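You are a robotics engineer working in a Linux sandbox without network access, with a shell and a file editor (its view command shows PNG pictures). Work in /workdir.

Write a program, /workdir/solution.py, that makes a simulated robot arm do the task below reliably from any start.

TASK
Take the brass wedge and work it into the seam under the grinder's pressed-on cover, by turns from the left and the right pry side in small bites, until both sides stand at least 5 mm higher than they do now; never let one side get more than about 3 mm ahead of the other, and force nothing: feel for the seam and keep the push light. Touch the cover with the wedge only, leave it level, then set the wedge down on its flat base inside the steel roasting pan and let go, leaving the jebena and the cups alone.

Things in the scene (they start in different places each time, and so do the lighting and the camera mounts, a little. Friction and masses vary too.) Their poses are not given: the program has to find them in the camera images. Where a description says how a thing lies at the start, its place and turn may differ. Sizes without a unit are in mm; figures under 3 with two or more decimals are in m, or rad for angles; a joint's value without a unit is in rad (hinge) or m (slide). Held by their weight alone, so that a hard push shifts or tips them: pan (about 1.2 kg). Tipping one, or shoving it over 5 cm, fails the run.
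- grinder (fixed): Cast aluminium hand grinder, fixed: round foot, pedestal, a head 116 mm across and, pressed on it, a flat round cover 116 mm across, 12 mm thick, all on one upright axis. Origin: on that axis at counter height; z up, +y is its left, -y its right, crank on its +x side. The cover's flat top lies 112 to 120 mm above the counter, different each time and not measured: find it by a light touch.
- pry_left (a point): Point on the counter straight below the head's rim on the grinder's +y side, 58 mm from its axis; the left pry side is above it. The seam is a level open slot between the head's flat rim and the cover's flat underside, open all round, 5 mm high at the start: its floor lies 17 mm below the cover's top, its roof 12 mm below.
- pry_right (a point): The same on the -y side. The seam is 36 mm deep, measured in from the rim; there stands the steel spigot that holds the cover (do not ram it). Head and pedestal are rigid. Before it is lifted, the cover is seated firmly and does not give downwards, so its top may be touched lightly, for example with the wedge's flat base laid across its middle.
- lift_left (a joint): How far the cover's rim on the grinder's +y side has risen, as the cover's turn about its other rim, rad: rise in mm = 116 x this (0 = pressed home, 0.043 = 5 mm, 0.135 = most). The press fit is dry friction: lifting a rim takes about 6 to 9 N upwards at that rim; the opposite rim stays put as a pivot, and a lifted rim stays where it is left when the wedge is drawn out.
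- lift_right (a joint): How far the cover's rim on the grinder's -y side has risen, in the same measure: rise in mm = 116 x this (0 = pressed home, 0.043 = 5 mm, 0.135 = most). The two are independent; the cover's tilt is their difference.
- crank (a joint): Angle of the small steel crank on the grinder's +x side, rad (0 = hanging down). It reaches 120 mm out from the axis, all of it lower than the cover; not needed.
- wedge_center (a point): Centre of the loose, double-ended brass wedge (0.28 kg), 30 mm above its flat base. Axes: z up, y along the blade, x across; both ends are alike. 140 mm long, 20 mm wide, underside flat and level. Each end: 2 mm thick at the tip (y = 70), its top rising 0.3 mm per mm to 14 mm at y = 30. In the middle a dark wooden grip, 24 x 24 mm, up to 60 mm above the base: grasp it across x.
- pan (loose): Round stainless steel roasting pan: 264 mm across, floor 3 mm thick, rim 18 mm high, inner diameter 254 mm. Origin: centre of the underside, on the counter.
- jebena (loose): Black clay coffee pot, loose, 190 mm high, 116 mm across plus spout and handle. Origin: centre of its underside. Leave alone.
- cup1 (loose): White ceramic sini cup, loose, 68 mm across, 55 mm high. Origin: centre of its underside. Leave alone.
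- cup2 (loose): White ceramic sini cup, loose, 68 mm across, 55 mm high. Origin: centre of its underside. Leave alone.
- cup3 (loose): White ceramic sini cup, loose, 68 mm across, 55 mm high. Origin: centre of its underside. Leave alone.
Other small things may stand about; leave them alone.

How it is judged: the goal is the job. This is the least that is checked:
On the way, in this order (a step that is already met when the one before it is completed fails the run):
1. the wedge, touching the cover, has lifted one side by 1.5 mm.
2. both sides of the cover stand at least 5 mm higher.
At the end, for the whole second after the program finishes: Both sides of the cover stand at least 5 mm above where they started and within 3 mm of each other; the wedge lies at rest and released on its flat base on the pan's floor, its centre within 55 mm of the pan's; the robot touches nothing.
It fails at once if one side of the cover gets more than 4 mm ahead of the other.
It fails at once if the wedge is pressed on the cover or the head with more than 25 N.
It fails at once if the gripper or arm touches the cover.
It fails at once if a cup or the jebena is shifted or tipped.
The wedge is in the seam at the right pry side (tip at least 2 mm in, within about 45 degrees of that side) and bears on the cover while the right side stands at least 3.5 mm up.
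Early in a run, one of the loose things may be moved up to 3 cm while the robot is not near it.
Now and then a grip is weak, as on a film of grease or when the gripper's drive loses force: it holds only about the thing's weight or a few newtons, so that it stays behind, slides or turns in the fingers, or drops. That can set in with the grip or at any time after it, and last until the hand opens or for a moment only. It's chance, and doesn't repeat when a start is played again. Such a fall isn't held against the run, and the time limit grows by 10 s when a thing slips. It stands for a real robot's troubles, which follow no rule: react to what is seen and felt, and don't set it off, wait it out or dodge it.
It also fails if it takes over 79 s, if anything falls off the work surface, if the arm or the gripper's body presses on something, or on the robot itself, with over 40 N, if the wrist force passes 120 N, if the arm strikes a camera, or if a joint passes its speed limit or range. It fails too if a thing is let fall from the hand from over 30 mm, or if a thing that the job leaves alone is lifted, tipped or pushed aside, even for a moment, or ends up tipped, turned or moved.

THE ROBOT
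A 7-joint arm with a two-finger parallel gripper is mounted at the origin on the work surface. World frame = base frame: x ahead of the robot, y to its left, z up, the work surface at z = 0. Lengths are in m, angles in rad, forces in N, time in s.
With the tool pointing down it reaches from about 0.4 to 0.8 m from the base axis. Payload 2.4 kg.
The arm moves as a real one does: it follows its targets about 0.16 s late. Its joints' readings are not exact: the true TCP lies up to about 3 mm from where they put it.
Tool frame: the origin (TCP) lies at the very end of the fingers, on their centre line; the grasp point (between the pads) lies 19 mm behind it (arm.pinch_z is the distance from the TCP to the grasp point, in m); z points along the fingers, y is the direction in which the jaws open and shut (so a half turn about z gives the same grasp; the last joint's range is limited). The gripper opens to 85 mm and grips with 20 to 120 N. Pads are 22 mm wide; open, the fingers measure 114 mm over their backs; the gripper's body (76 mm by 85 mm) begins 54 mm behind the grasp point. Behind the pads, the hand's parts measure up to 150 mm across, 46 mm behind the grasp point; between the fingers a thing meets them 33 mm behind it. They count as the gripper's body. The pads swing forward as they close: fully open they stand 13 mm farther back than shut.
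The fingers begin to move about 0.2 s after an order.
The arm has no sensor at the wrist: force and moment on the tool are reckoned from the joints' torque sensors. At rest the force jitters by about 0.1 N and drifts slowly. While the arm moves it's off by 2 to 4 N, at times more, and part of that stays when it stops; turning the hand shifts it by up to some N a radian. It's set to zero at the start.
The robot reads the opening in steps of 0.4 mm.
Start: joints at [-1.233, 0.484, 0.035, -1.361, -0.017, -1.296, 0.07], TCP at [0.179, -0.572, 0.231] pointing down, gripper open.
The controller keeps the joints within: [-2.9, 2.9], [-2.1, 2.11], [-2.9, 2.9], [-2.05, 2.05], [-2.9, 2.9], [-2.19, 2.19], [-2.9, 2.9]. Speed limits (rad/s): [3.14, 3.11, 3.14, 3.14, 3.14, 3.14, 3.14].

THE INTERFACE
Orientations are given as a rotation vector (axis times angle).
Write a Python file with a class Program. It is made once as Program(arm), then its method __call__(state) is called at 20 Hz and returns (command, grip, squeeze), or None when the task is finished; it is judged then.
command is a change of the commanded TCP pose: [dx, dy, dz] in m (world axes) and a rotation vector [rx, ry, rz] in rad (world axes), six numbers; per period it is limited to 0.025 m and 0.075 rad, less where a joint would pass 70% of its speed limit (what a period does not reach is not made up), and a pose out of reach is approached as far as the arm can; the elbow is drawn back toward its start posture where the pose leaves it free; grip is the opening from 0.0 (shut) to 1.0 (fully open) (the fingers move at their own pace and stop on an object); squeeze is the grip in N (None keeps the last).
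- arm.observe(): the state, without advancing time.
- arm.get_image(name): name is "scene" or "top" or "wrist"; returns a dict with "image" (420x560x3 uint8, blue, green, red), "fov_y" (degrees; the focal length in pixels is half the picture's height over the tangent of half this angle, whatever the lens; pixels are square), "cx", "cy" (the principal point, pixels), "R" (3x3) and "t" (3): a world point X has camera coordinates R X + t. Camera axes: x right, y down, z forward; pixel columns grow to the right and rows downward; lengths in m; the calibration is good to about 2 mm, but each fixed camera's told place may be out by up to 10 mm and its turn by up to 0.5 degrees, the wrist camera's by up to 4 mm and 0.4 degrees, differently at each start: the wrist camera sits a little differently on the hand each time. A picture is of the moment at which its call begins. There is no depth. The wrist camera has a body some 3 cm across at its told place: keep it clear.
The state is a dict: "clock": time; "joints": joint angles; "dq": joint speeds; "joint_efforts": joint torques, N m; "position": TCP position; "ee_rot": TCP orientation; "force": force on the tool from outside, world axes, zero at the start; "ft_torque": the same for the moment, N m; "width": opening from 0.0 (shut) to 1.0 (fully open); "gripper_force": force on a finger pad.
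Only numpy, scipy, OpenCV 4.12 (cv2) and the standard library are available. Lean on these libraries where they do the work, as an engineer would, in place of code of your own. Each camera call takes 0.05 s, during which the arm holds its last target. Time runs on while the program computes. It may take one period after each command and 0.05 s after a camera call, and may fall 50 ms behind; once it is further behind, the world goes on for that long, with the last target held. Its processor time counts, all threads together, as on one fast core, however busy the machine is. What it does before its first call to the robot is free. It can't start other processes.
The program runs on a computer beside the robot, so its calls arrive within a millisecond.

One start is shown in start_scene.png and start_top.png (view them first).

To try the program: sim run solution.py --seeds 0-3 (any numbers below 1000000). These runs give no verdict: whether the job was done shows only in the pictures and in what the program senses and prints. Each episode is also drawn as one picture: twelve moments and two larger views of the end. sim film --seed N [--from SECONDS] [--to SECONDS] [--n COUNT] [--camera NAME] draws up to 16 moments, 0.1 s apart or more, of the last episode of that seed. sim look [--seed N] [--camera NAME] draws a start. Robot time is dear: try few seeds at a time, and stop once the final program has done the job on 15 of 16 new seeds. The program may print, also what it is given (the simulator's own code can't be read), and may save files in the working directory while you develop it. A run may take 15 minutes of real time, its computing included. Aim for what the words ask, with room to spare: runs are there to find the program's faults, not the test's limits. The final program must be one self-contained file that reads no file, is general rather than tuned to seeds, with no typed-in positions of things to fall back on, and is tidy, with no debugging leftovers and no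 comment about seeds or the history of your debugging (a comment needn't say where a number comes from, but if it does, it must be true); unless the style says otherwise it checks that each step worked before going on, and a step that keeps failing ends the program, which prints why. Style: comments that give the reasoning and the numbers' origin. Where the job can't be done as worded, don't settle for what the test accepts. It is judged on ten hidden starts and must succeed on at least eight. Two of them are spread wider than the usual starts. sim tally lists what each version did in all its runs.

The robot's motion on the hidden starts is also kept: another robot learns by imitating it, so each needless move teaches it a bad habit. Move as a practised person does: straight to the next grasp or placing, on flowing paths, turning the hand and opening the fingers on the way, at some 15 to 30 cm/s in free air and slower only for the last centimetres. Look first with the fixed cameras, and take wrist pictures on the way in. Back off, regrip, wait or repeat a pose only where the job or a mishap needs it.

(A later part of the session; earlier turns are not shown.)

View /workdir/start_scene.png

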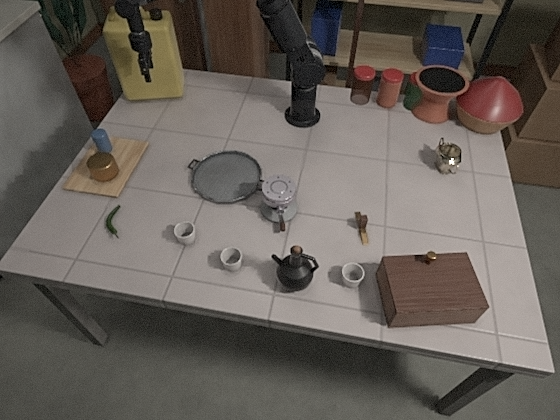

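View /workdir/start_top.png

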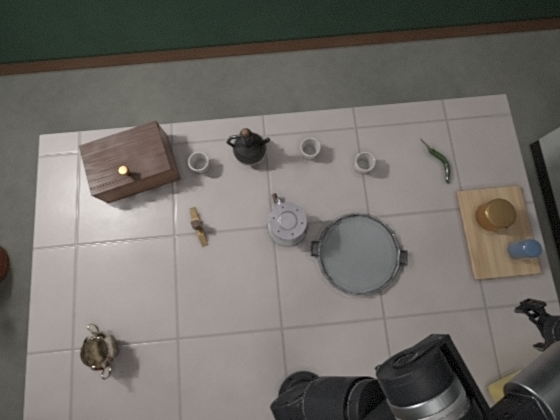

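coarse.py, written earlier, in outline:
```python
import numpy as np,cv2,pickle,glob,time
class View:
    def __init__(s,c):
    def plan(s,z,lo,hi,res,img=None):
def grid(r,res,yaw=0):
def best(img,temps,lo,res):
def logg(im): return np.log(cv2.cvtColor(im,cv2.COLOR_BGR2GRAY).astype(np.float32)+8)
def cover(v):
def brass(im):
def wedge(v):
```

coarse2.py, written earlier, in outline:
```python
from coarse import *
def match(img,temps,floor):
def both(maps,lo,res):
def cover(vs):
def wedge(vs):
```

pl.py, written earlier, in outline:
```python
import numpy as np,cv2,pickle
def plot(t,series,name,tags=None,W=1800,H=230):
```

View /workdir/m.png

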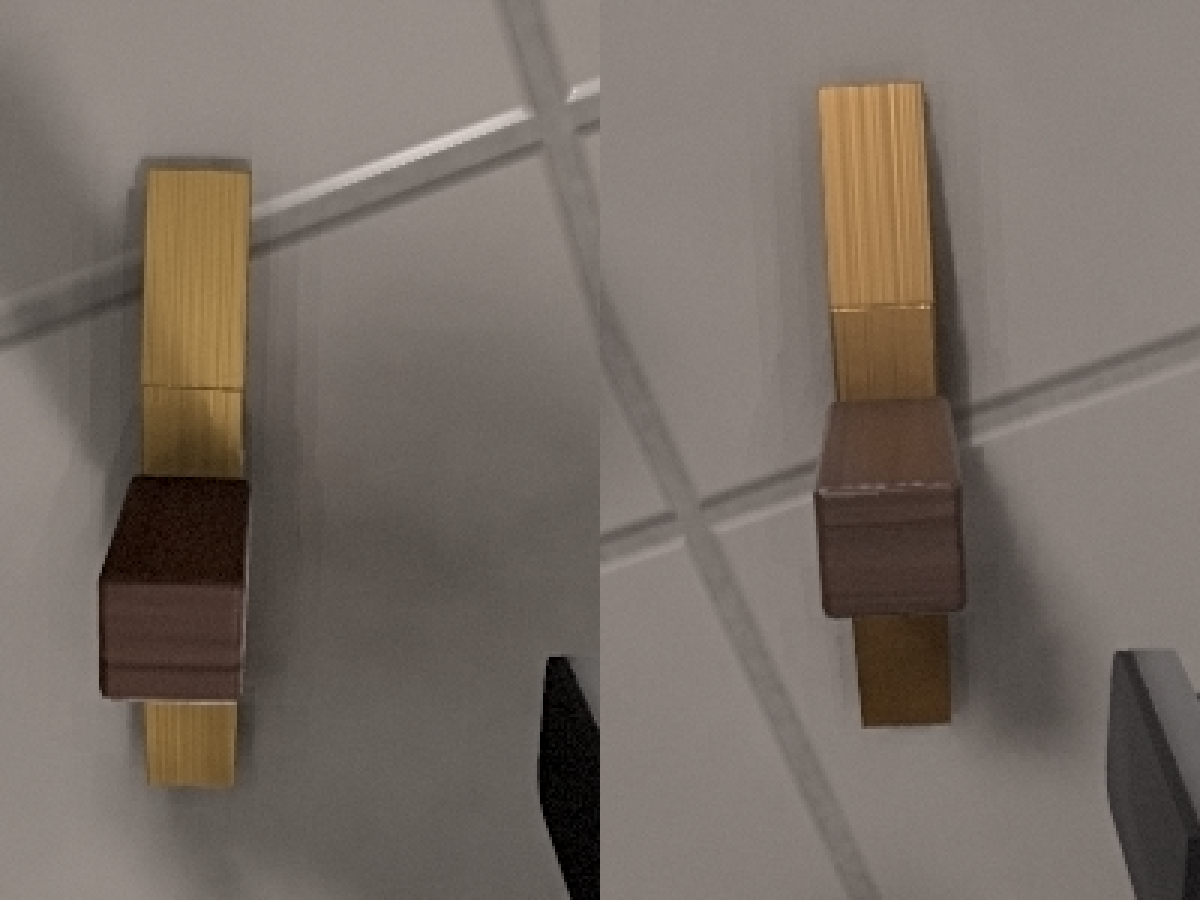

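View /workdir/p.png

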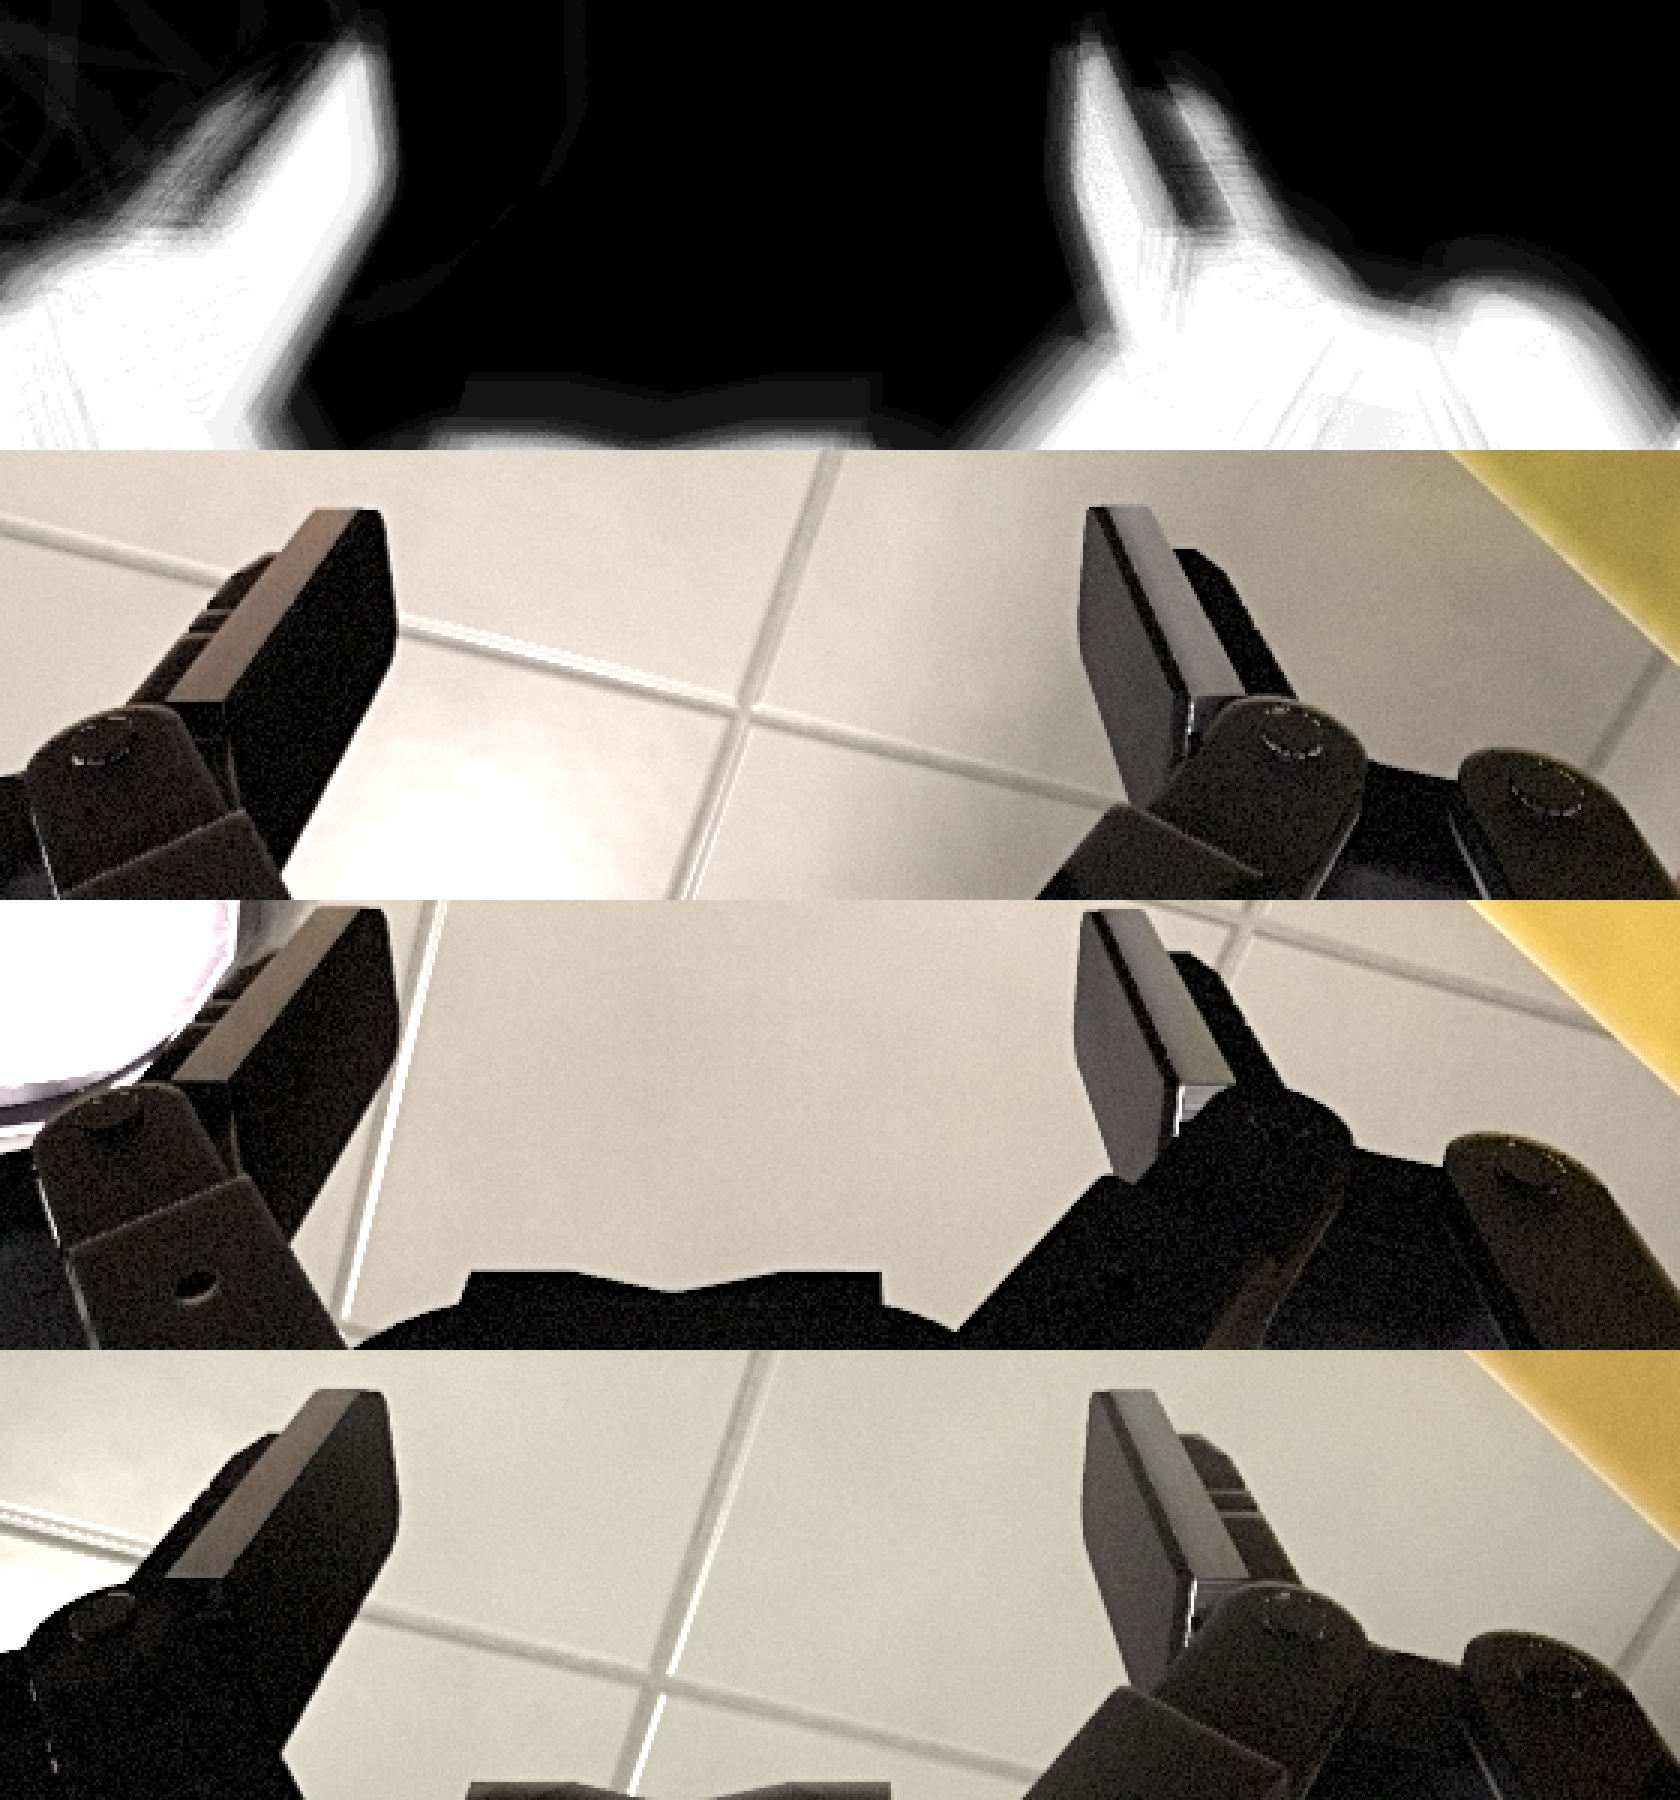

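```bash
cd /workdir; cat > fine.py <<'E'
import numpy as np,cv2,pickle,glob,time
from scipy.optimize import least_squares
from scipy.spatial.transform import Rotation as Ro
from coarse import *
from coarse2 import match
def project(v,X):
    c=(X@v.R.T+v.t)@v.K.T
    return c[:,:2]/c[:,2:]
def sample(segs,step=.003):
    P,D=[],[]
    for a,b in segs:
        a,b=np.array(a)*1e-3,np.array(b)*1e-3;n=max(3,int(np.linalg.norm(b-a)/step))
        for u in (np.arange(n)+1)/(n+1): P.append(a+u*(b-a));D.append((b-a)/np.linalg.norm(b-a))
    return np.array(P),np.array(D)
def features(im):
    b,g,r=cv2.split(cv2.GaussianBlur(im.astype(np.float32),(0,0),.8))
    return cv2.merge([.4*np.log(r+g+b+40),3*(g-b)/(g+b+40),3*(r-g)/(r+g+40)])
def fit_edges(v,F,P,D,place,x0,sig,reaches):
    x=np.array(x0,float)
    for reach in reaches:
        uv=project(v,place(x,P));t=project(v,place(x,P+1e-3*D))-uv
        n=np.c_[-t[:,1],t[:,0]]/np.linalg.norm(t,axis=1)[:,None]
        k=np.arange(-reach-2,reach+3)
        q=(uv[:,None]+k[None,:,None]*n[:,None]).astype(np.float32)
        s=cv2.remap(F,q[...,0],q[...,1],cv2.INTER_LINEAR,borderMode=cv2.BORDER_REPLICATE)
        g=np.linalg.norm(s[:,2:]-s[:,:-2],axis=2)
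        i=(g*np.exp(-.5*(k[1:-1]/reach)**2))[:,1:-1].argmax(1)+1;j=np.arange(len(i))
        a,b,c=g[j,i-1],g[j,i],g[j,i+1]
        off=k[1:-1][i]+np.clip(.5*(c-a)/np.maximum(2*b-a-c,1e-6),-1,1)
        ok=b>.07
        target=uv+off[:,None]*n
        def res(x): return np.r_[(((project(v,place(x,P))-target)*n).sum(1))[ok],(x-x0)/sig]
        x=least_squares(res,x,x_scale=sig,loss='cauchy',f_scale=max(reach/4,.7),max_nfev=8).x
    r=((project(v,place(x,P))-target)*n).sum(1)
    return x,ok&(abs(r)<1.2),r,target
PADS=sample([s for y in(-1,1) for s in(((-10,y*42.5,-13),(9,y*42.5,-13)),((11,y*43.5,-13),(11,y*49,-13)),((11,y*43.5,-13),(11,y*49,-13)),((-11,y*42.5,-16),(-11,y*42.5,-32)))],.002)
def show(v,P,ok,box,z=4,t=None):
    x0,y0,x1,y1=box
    im=cv2.resize(cv2.convertScaleAbs(v.image[y0:y1,x0:x1],alpha=1.3),None,fx=z,fy=z,interpolation=cv2.INTER_CUBIC)
    for p,o in zip(project(v,P),ok): cv2.circle(im,tuple(((p-[x0,y0]+.5)*z).astype(int)),2,(0,255,0) if o else (0,0,255),-1)
    return im
if __name__=='__main__':
  from pl import sheet
  o=[];X=[]
  for f in sorted(glob.glob('data/s*.pkl')):
    d=pickle.load(open(f,'rb'));v=View(d['wrist']);st=d['st'];R=Ro.from_rotvec(st['ee_rot']).as_matrix()
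    place=lambda x,P:(P+x)@R.T+st['position']
    t=time.time();x,ok,r,_=fit_edges(v,features(v.image),*PADS,place,np.zeros(3),np.full(3,.004),(20,8,3))
    print(f,(x*1e3).round(1),ok.mean().round(2),np.abs(r).mean().round(2),time.time()-t);X.append(x)
    o.append(show(v,place(x,PADS[0]),ok,(70,260,420,390),2))
  print(np.mean(X,0),np.std(X,0))
  sheet(o,'m.png',3)
E
python3 fine.py
```

View /workdir/m.png

```text
data/s00.pkl [-3.7  0.6 -4.2] 0.59 1.29 0.04052114486694336
data/s01.pkl [-3.  -3.2 -3.6] 0.59 1.12 0.023744821548461914
data/s02.pkl [-4.2  0.1 -2.5] 0.46 1.28 0.022996902465820312
data/s03.pkl [-0.5 -0.  -5.7] 0.57 1.29 0.026089191436767578
data/s04.pkl [-0.9 -0.5  0.3] 0.61 1.18 0.02501511573791504
data/s05.pkl [ 1.2  0.4 -1. ] 0.65 1.23 0.023838281631469727
data/s06.pkl [-1.3  0.7 -5.9] 0.5 1.3 0.02635955810546875
data/s07.pkl [-1.1 -1.3 -4.7] 0.61 1.2 0.027274608612060547
data/s08.pkl [-2.3 -1.9 -3.7] 0.74 1.25 0.026705265045166016
data/s09.pkl [-1.5  1.1 -3.7] 0.65 1.14 0.025882244110107422
data/s10.pkl [  1.7   1.4 -11.2] 0.37 1.99 0.028441905975341797
data/s11.pkl [-4.7  0.7 -1.8] 0.63 1.23 0.024976253509521484
data/s12.pkl [-0.1 -0.9 -5.3] 0.63 1.15 0.027550697326660156
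data/s13.pkl [-1.6  1.5 -4.3] 0.63 1.21 0.019258975982666016
data/s14.pkl [-3.2  0.3 -3.6] 0.65 1.12 0.026292085647583008
data/s15.pkl [-0.9 -4.1 -5.1] 0.63 1.12 0.027127981185913086
data/s16.pkl [-3.7 -1.1 -4.8] 0.63 1.17 0.030175447463989258
data/s17.pkl [ 1.3 -1.1 -5.3] 0.63 1.3 0.0233767032623291
data/s18.pkl [-3.6  0.  -5.7] 0.63 1.25 0.024757862091064453
data/s19.pkl [-2.4 -2.6 -3. ] 0.63 1.28 0.02434515953063965
data/s20.pkl [-1.4 -0.4 -4.3] 0.63 1.2 0.022233963012695312
data/s21.pkl [-0.2 -0.4 -3.7] 0.63 1.18 0.02378106117248535
data/s22.pkl [-3.   0.1 -1.6] 0.65 1.17 0.022265911102294922
data/s23.pkl [-2.2 -0.2 -6.1] 0.63 1.27 0.01996159553527832
[-0.00172088 -0.00045727 -0.00417729] [0.00172146 0.00136772 0.00217173]
```

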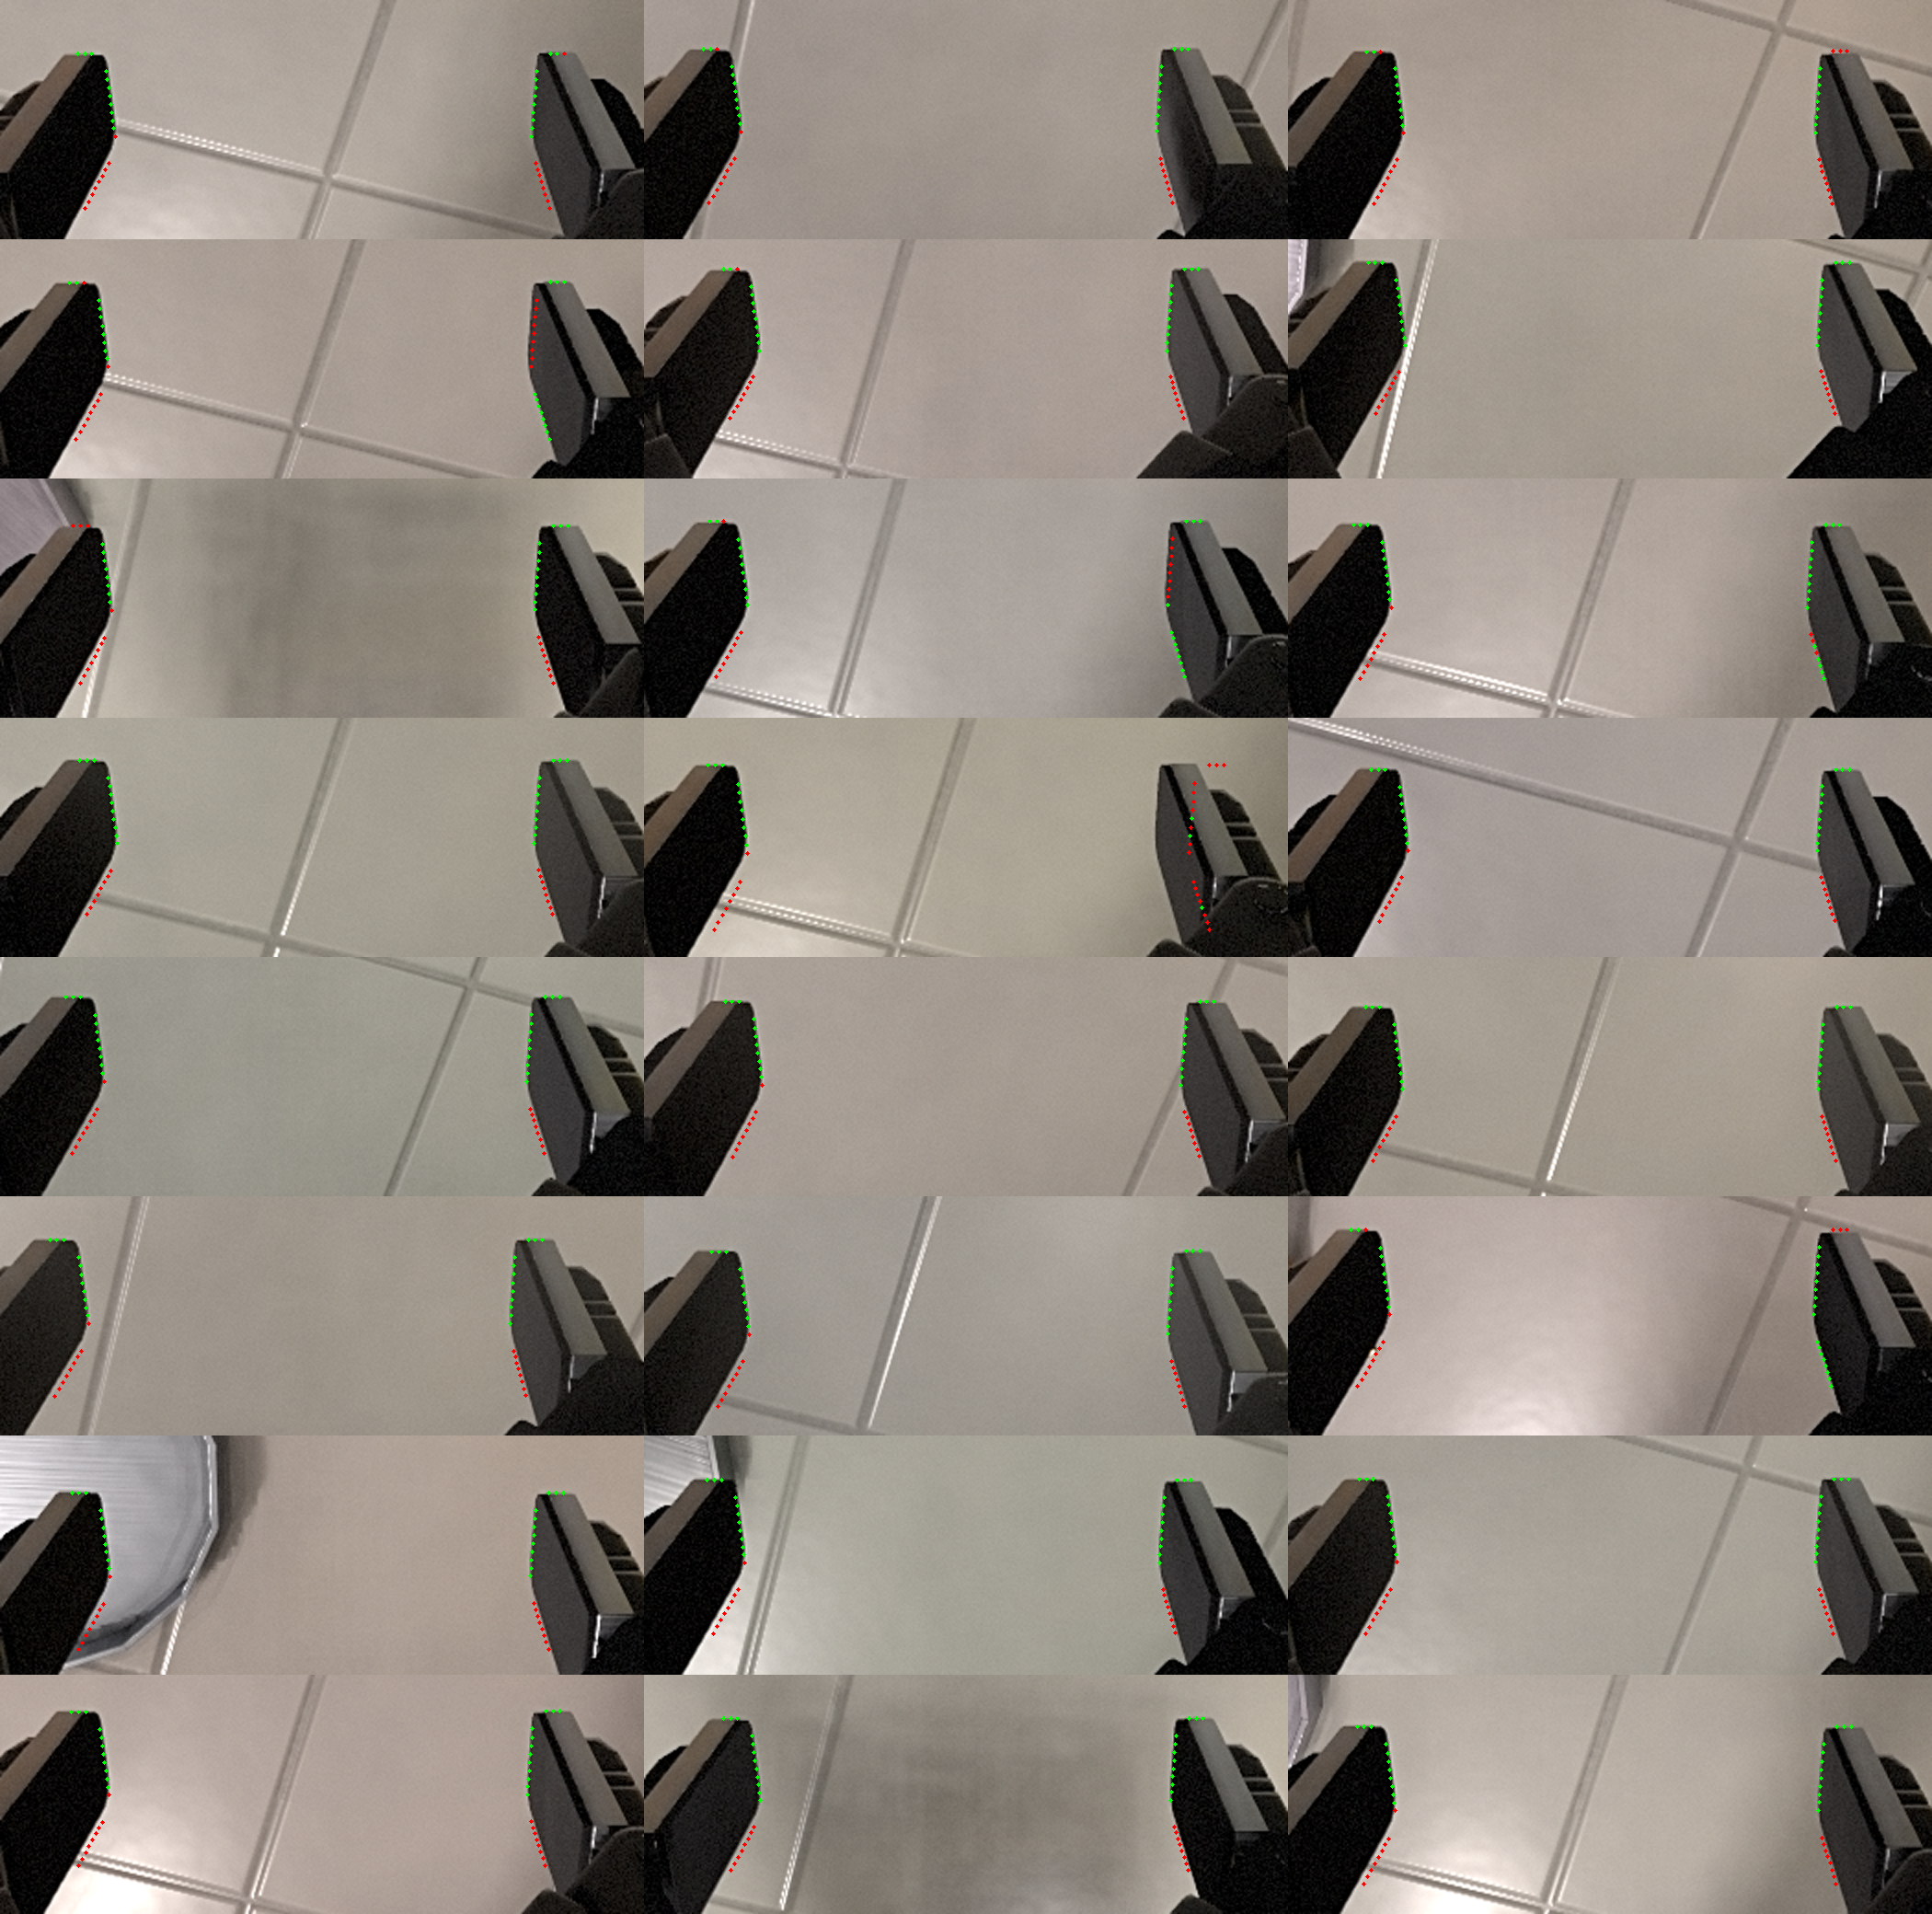

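```bash
cd /workdir; cat > fine2.py <<'E'
from fine import *
def wedge_edges():
    S=[]
    for e in(-1,1):
        S+=[((e*70,-10,2),(e*70,10,2))]*2+[((e*12,-10,14),(e*12,10,14)),((e*12,-12,60),(e*12,12,60)),((-12,e*12,60),(12,e*12,60))]
        for s in(-1,1):
            S+=[((e*70,s*10,2),(e*30,s*10,14)),((e*30,s*10,14),(e*12,s*10,14)),((e*12,s*12,14),(e*12,s*12,60))]
    return sample(S)
WP,WD=wedge_edges()
def visible(eye):
    # hidden by grip box
    d=eye-WP;lo=np.array([-.0115,-.0115,0]);hi=np.array([.0115,.0115,.0595])
    a,b=(lo-WP)/d,(hi-WP)/d
    t0,t1=np.minimum(a,b).max(1),np.maximum(a,b).min(1)
    return ~((t0<t1)&(t1>0))
def placew(x,P): return Ro.from_euler('z',x[3]).apply(P)+x[:3]
def wedge_fine(v,w):
    res=.002;lo=w-.13;hi=w+.13
    T=[];A=np.radians(np.arange(-90,90,5))
    for a in A:
        x,yy=grid(.085,res,a)
        T.append(((abs(x)<.07)&(abs(yy)<.0105))*np.where(abs(x)<.025,.3,1))
    y=brass(v.plan(.008,lo,hi,res)); y=np.clip(y-np.median(y),0,.15)
    m,a=match(y,T,.005);_,s,_,p=cv2.minMaxLoc(m)
    x0=np.r_[lo+np.array(p)*res,0,A[a[p[1],p[0]]]]
    eye=Ro.from_euler('z',-x0[3]).apply(-v.R.T@v.t-x0[:3]);k=visible(eye)
    x,ok,r,_=fit_edges(v,features(v.image),WP[k],WD[k],placew,x0,np.array([.01,.01,.005,.1]),(12,5,3))
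    return s,x0,x,ok,k
def screws(v,g,ga,z=.116):
    gray=cv2.cvtColor(v.image,cv2.COLOR_BGR2GRAY).astype(np.float32)
    L=np.log(gray+8)
    dog=cv2.GaussianBlur(L,(0,0),7)-cv2.GaussianBlur(L,(0,0),3)
    res=.001;lo=g-.09
    pl=v.plan(z,lo,g+.09,res,L)
    dog=cv2.GaussianBlur(pl,(0,0),3.5)-cv2.GaussianBlur(pl,(0,0),1.6)
    dog=np.clip(dog,-.1,.15)
    T=[];A=ga+np.radians(np.arange(-12,13,3))
    for a in A:
        x,y=grid(.05,res,a)
        T.append(sum(np.exp(-((x-.044*np.cos(k*np.pi/3))**2+(y-.044*np.sin(k*np.pi/3))**2)/.0025**2) for k in range(6)))
    m,a=match(dog,T,.05);_,s,_,p=cv2.minMaxLoc(m);c=lo+np.array(p)*res;a=A[a[p[1],p[0]]]
    ang=a+np.arange(6)*np.pi/3
    uv=project(v,np.c_[c+.044*np.c_[np.cos(ang),np.sin(ang)],np.full(6,z)])
    out=[]
    for k,u in enumerate(uv):
        if not(14<u[0]<545 and 14<u[1]<405): continue
        for it in range(2):
            pa=cv2.getRectSubPix(gray,(25,25),tuple(u));pa=cv2.GaussianBlur(pa,(0,0),.8)
            bg=np.median(pa);dk=pa[6:19,6:19].min()
            w=np.clip((bg-pa)/(bg-dk)-.45,0,.25);M=cv2.moments(w)
            u=u+[M['m10']/M['m00']-12,M['m01']/M['m00']-12]
        out.append((k,*u))
    out=np.array(out)
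    def res_(x):
        an=x[3]+out[:,0]*np.pi/3
        return (project(v,np.c_[x[:2]+.044*np.c_[np.cos(an),np.sin(an)],np.full(len(an),x[2])])-out[:,1:]).ravel()
    r=least_squares(res_,np.r_[c,z,a])
    return s,r.x,r.fun,out
if __name__=='__main__':
  from pl import sheet
  np.set_printoptions(suppress=True,linewidth=200)
  o=[]
  for f in glob.glob('data/e1_*'):
    d=pickle.load(open(f,'rb'));I=d['info']
    for c in d['pics']:
        v=View(c);st=c['st']
        uv=project(v,np.r_[I['w'],0][None])[0]
        if 100<uv[0]<460 and 60<uv[1]<290:
            t=time.time();s,x0,x,ok,k=wedge_fine(v,I['w'])
            print('W',c['tag'],(st['position']*1e3).round(),round(s,2),(x0*1e3).round(1),(x*1e3).round(1),ok.mean().round(2),round(time.time()-t,3))
            if c['tag'] in('low','hover'): o.append(show(v,placew(x,WP[k]),ok,(200,70,350,370),3))
        uv=project(v,np.r_[I['g'],.116][None])[0]
        if 80<uv[0]<480 and 0<uv[1]<290:
            s,x,r,out=screws(v,I['g'],I['ga'])
            print('C',c['tag'],(st['position']*1e3).round(),uv.round(),round(s,2),(x*1e3).round(1),r.round(1))
  sheet(o,'m.png')
E
python3 fine2.py
```

View /workdir/m.png

```text
W go [ 490. -377.  205.] 0.79 [ 536.  -318.     0.  1221.7] [ 537.4 -317.6    1.  1188.8] 0.62 0.158
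W go [ 524. -333.  201.] 0.82 [ 546.  -304.     0.  1221.7] [ 547.5 -304.5    1.2 1177.3] 0.71 0.13
W go [ 533. -319.  200.] 0.84 [ 548.  -304.     0.  1221.7] [ 547.7 -304.9    2.4 1176.8] 0.67 0.161
W hover [ 534. -318.  200.] 0.84 [ 548.  -304.     0.  1221.7] [ 547.4 -305.     2.6 1185.4] 0.62 0.134
W down [ 535. -318.  200.] 0.84 [ 546.  -306.     0.  1221.7] [ 547.3 -305.     2.6 1184.9] 0.64 0.147
W down [ 535. -318.  186.] 0.84 [ 546.  -304.     0.  1221.7] [ 547.7 -304.6    1.2 1181.6] 0.68 0.122
W down [ 534. -319.  152.] 0.81 [ 546.  -304.     0.  1221.7] [ 547.3 -305.     0.9 1179.4] 0.62 0.115
W down [ 534. -318.  113.] 0.78 [ 546.  -304.     0.  1221.7] [ 547.4 -304.3    0.1 1181.5] 0.62 0.127
W down [ 534. -318.   93.] 0.76 [ 546.  -304.     0.  1221.7] [ 547.2 -304.4    0.4 1184.9] 0.58 0.135
W low [ 534. -318.   90.] 0.75 [ 546.  -304.     0.  1221.7] [ 547.2 -304.3    0.2 1183.7] 0.63 0.133
W togr [ 533. -316.  180.] 0.84 [ 546.  -304.     0.  1221.7] [ 547.4 -305.     1.9 1178.2] 0.64 0.13
W togr [ 524. -277.  178.] 0.86 [ 548.  -304.     0.  1221.7] [ 546.7 -304.6    2.2 1185. ] 0.58 0.133
C togr [ 490. -136.  172.] [282. 273.] 0.26 [ 488.2 -104.8  118.3 -286.6] [-0.   0.  -0.   0.4  0.2  0.5 -0.9 -0.8  0.5  0.2  0.2 -0.1]
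C togr [ 483. -108.  170.] [254. 234.] 0.29 [ 488.5 -104.7  117.8 -283.8] [ 0.1 -0.   0.  -0.   0.   0.   0.   0.1 -0.1 -0.  -0.1 -0.1]
C gr [ 483. -107.  170.] [252. 232.] 0.29 [ 488.6 -104.7  117.8 -284. ] [ 0.1 -0.1  0.1 -0.   0.1  0.1 -0.1  0.2 -0.1 -0.  -0.1 -0.1]
W h [ 484. -227.  150.] 0.82 [ 546.  -304.     0.  1221.7] [ 547.8 -303.8   -0.5 1188.6] 0.6 0.133
C go [641. 124. 205.] [386. 213.] 0.29 [601.8  50.7 118.8 274.9] [-0.   0.1 -0.1  0.1 -0.1 -0.1 -0.1 -0.1  0.1 -0.   0.1  0. ]
W go [604. 264. 202.] 0.85 [ 588.   314.     0.  -261.8] [ 588.   313.1   -0.7 -296.5] 0.68 0.096
W go [587. 305. 200.] 0.86 [ 580.   294.     0.  -261.8] [ 579.3  294.9   -1.  -296.8] 0.77 0.139
W hover [586. 306. 200.] 0.86 [ 580.   294.     0.  -261.8] [ 579.3  295.    -1.3 -294.1] 0.7 0.147
W down [586. 307. 200.] 0.85 [ 580.   294.     0.  -261.8] [ 579.3  295.    -1.2 -293.9] 0.7 0.131
W down [586. 307. 187.] 0.85 [ 580.   294.     0.  -261.8] [ 579.3  294.9   -1.5 -296.8] 0.75 0.133
W down [586. 307. 152.] 0.84 [ 580.   294.     0.  -261.8] [ 579.3  295.    -0.9 -292.1] 0.73 0.122
W down [586. 307. 114.] 0.82 [ 580.   294.     0.  -261.8] [ 579.2  295.    -1.3 -294.5] 0.74 0.124
W down [586. 307.  93.] 0.81 [ 580.   294.     0.  -261.8] [ 579.4  295.    -1.1 -294.5] 0.76 0.127
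W low [586. 306.  90.] 0.81 [ 580.   294.     0.  -261.8] [ 579.4  294.9   -1.  -295.2] 0.72 0.132
W togr [586. 303. 181.] 0.85 [ 580.   294.     0.  -261.8] [ 579.3  294.9   -1.  -294.6] 0.7 0.133
W togr [588. 256. 178.] 0.85 [ 580.   294.     0.  -261.8] [ 579.8  294.2   -0.  -297.5] 0.65 0.132
C togr [592. 165. 175.] [392.  56.] 0.21 [603.4  50.7 118.9 275.4] [-0. -0.  0.  0. -0. -0.]
C togr [595.  81. 172.] [264. 183.] 0.3 [603.7  50.3 118.4 274.6] [-0.1 -0.  -0.1 -0.1  0.2 -0.1  0.1  0.   0.1  0.1 -0.   0.1]
C togr [597.  45. 171.] [241. 244.] 0.31 [603.8  50.  118.4 274.4] [-0.1 -0.   0.  -0.  -0.  -0.1  0.   0.   0.2  0.1 -0.1  0.1]
C gr [597.  45. 170.] [241. 245.] 0.31 [603.9  50.  118.6 274.1] [-0.2  0.2 -0.1 -0.1  0.  -0.2  0.1 -0.1  0.1  0.1 -0.   0.1]
C h [597. 165. 150.] [321.   7.] 0.17 [604.7  49.8 118.5 274.5] [-0. -0.  0. -0.]
```

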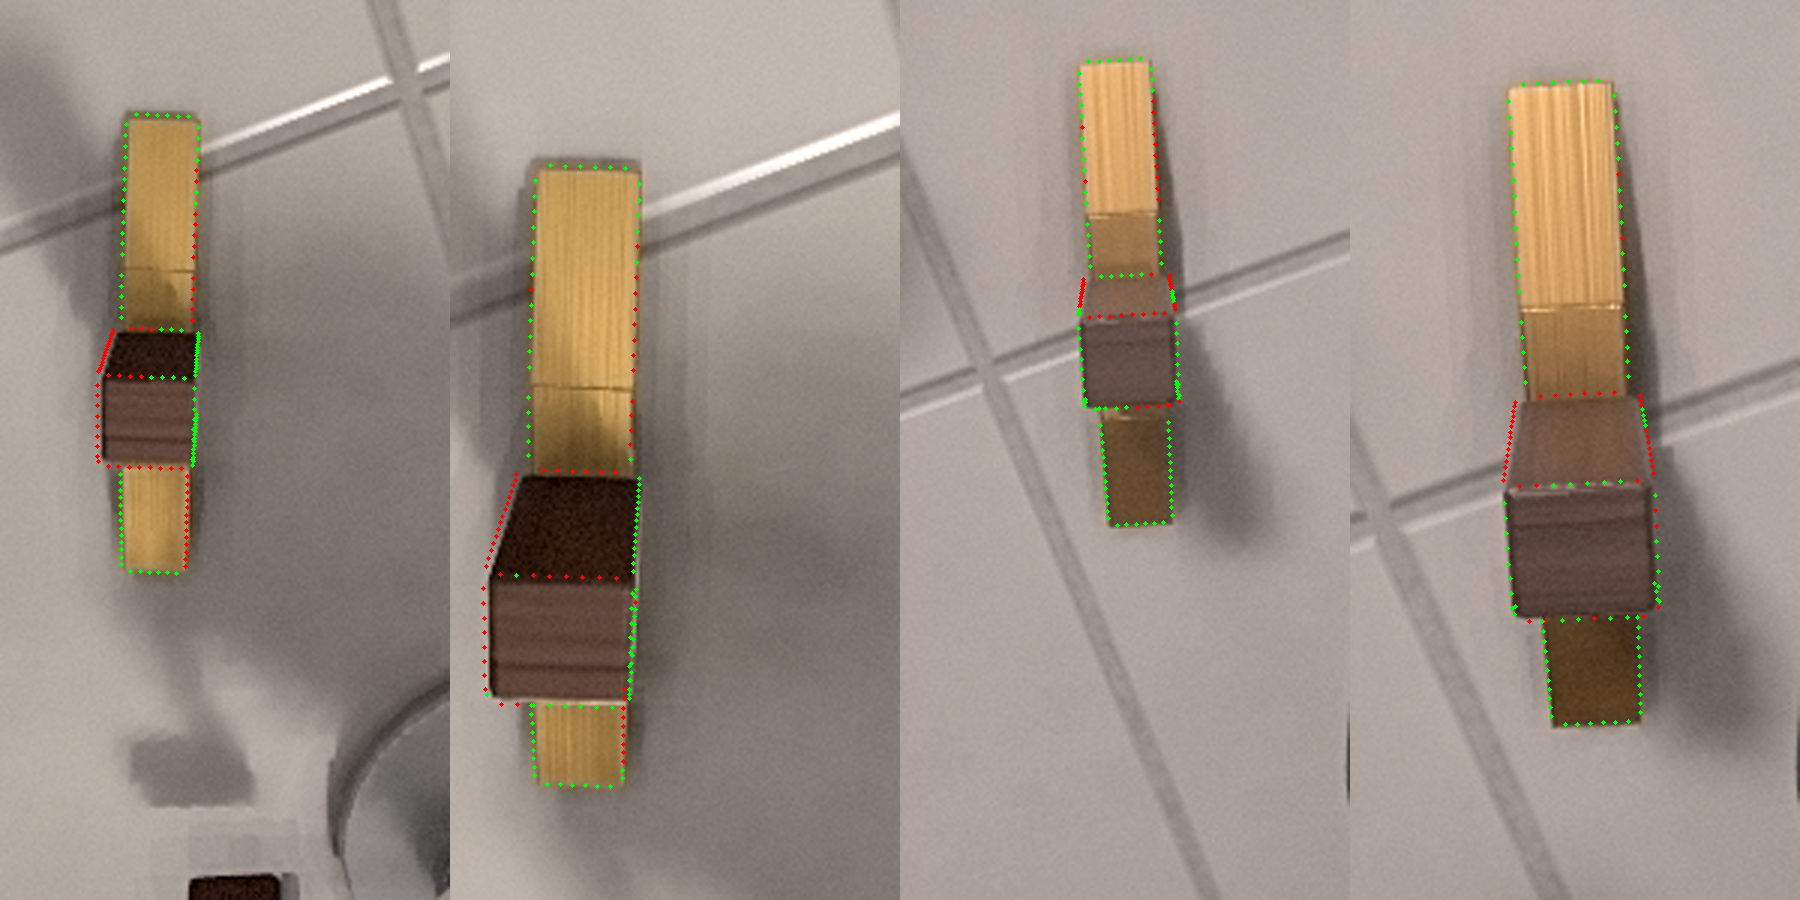

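```bash
cd /workdir; cat base.txt > e2.py; python3 - >> e2.py <<'E'
for f in('fine.py','fine2.py'):
    print('\n'.join(l for l in open(f).read().split("if __name__")[0].split('\n') if not l.startswith(('from coarse','from fine'))))
E
cat >> e2.py <<'E'
class Program(Base):
    def run(s):
        vs=[View(s.arm.get_image(c)) for c in('top','scene')]
        m=lambda o:((o[2][0][1]+o[2][1][1])/2,o[2][0][2])
        g,ga=m(cover(vs));w,wa=m(wedge(vs));s.info=dict(g=g,ga=ga,w=w,wa=wa)
        s.name='data/e2_%d.pkl'%abs(w[0]*1000);print(s.name,s.info)
        b=np.arctan2(w[1],w[0]);s.sq=80
        yaw=min([y for y in(wa-np.pi,wa,wa+np.pi) if abs(y-b)<2.5],key=lambda y:abs(y+1.5))
        s.tag='go';yield from s.move([*w,.12],yaw,3,True)
        s.grip=.65
        s.tag='hover';yield from s.hold(.5);x=wedge_fine(View(s.snap()),w)[2]
        yaw+=(x[3]-yaw+np.pi/2)%np.pi-np.pi/2
        s.tag='down';yield from s.move([*x[:2],.017],yaw,1.2)
        s.tag='low';yield from s.hold(.3);s.snap();s.grip=0
        s.tag='close';yield from s.hold(1.2);s.snap();print('grasp',s.st['position'],s.st['width'],s.st['gripper_force']);zg=s.st['position'][2]
        s.tag='up';yield from s.move([*x[:2],.17],yaw,1);s.snap()
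        s.tag='togr';yield from s.move([*g,.15],ga-np.pi/2,1.5)
        s.tag='gr';yield from s.hold(.4);c=screws(View(s.snap()),g,ga);print(c[:3]);g=c[1][:2];ga=c[1][3]
        yield from s.move([*g,zg+.124],ga-np.pi/2,.6)
        s.tag='touch';yield from s.lin([0,0,-.002],.006);f0=s.st['force'].copy()
        while s.st['force'][2]-f0[2]<4 and s.p[2]>zg+.105: yield s.p-[0,0,.0003],s.yaw
        s.tag='h';yield from s.hold(.5);zt=s.st['position'][2];print('top',zt-zg,s.p[2]-zg,s.st['force']-f0)
        c=screws(View(s.snap()),g,ga);print(c[:3])
        u=np.array([-np.sin(ga),np.cos(ga),0]);G=np.r_[g,0];Z=np.array([0,0,1.])
        s.info.update(g=g,ga=ga,zt=zt,zg=zg)
        s.tag='side';yield from s.move(s.p+.008*Z,s.yaw,.4)
        yield from s.move(G+u*.136+Z*(zt+.008),s.yaw,1)
        yield from s.move(G+u*.136+Z*(zt-.0158),s.yaw,.6)
        s.tag='h';yield from s.hold(.5);s.snap()
        s.tag='in';f0=s.st['force'].copy()
        for i in range(24):
            yield s.p-u*.0005,s.yaw
            if abs((s.st['force']-f0)@u)>6: print('blocked');return
        s.tag='floor';yield from s.hold(.3);f0=s.st['force'].copy()
        while s.st['force'][2]-f0[2]<1.5 and s.p[2]>zt-.020: yield s.p-[0,0,.00012],s.yaw
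        s.tag='h';yield from s.hold(.5);s.snap();print('floor',s.st['position'][2]-zt)
        s.tag='push'
        for i in range(44):
            yield s.p-u*.0003,s.yaw
            if np.linalg.norm(s.st['force']-f0)>16: print('blocked');break
        s.tag='h';yield from s.hold(.5);s.snap()
        s.tag='out';yield from s.lin(u*.025,.03)
        s.tag='h';yield from s.hold(.3);s.snap();s.snap('scene')
        s.tag='side';yield from s.move(s.p+Z*.03,s.yaw,.6)
        yield from s.move(G+Z*s.p[2],s.yaw,1);yield from s.hold(.3);s.snap()
        yield from s.move(G-u*.136+Z*s.p[2],s.yaw,1)
        yield from s.move(G-u*.136+Z*(zt-.0158),s.yaw,.6)
        s.tag='h';yield from s.hold(.5);s.snap()
        s.tag='in';f0=s.st['force'].copy()
        for i in range(84):
            yield s.p+u*.0003,s.yaw
            if np.linalg.norm(s.st['force']-f0)>16: print('blocked');break
        s.tag='h';yield from s.hold(.5);s.snap()
        s.tag='out';yield from s.lin(-u*.025,.03)
        s.tag='h';yield from s.hold(.3);s.snap();s.snap('scene')
E
sim run e2.py --seeds 0-1
```

```text
seed 0: ran (32.7 s, 0.25 s of it while the program computed)
  peaks (forces smoothed over 0.04 s; joint_speed as a share of its limit): {'wrist_N': 15.88, 'joint_speed': 0.26}
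  printed:
    data/e2_534.pkl {'g': array([ 0.483, -0.107]), 'ga': np.float64(-0.3141592653589793), 'w': array([ 0.534, -0.318]), 'wa': np.float64(1.2217304763960306)}
    grasp [ 0.53826395 -0.31743555  0.01737287] 0.2716627634660422 80.42049765586853
    (0.16891004145145416, array([ 0.48952798, -0.10455407,  0.11721988, -0.31149793]), array([-1.8791033 , -2.11103249, -0.4602386 ,  2.75730697,  4.46722862,
           -4.35277558, -2.20177546,  2.59245898,  0.16902463,  1.76042977,
            0.11938022, -0.80324255]))
    top 0.11682336401587362 0.11600000000000016 [-0.62160669  1.06606367 11.02045718]
    (0.16469940543174744, array([ 0.50607652, -0.0486012 ,  0.10305868, -0.46053535]), array([ 1.61641412, -0.53119278, -3.76904682,  1.27120168,  5.33737688,
           -3.95052845, -3.31192105,  3.2318474 ]))
    floor -0.016993847116505173
seed 1: ran (35.59 s, 0.19 s of it while the program computed)
  peaks (forces smoothed over 0.04 s; joint_speed as a share of its limit): {'wrist_N': 0.93, 'joint_speed': 0.24}
  printed:
    data/e2_590.pkl {'g': array([0.601, 0.054]), 'ga': np.float64(0.3141592653589793), 'w': array([0.59 , 0.316]), 'wa': np.float64(-0.3490658503988659)}
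    grasp [0.52646563 0.17586617 0.03259829] 0.0 0.0
    (0.1504041701555252, array([ 0.5965471 , -0.01971767,  0.10704513,  0.41165632]), array([ 3.80400927,  8.69587806, -5.6588518 ,  1.39895975,  0.04368863,
           -1.40379375, -0.34851679, -2.32114489, -1.56014966,  2.26626464,
            3.36809238, -8.27002103]))
    top 0.1200636826365911 0.10490000000000034 [ 0.29205368 -0.46108372  0.68277128]
    (0.13345620036125183, array([ 0.53890116, -0.05281235,  0.12547504,  0.59821107]), array([-3.02634232, -1.02160061,  5.02662713, -1.89092446, -2.17641844,
            2.89735151]))
    floor -0.004427467279265268
seed 0 drawn, picture: /workdir/pics/film_32_0.png
seed 1 drawn, picture: /workdir/pics/film_32_1.png
2 run
```

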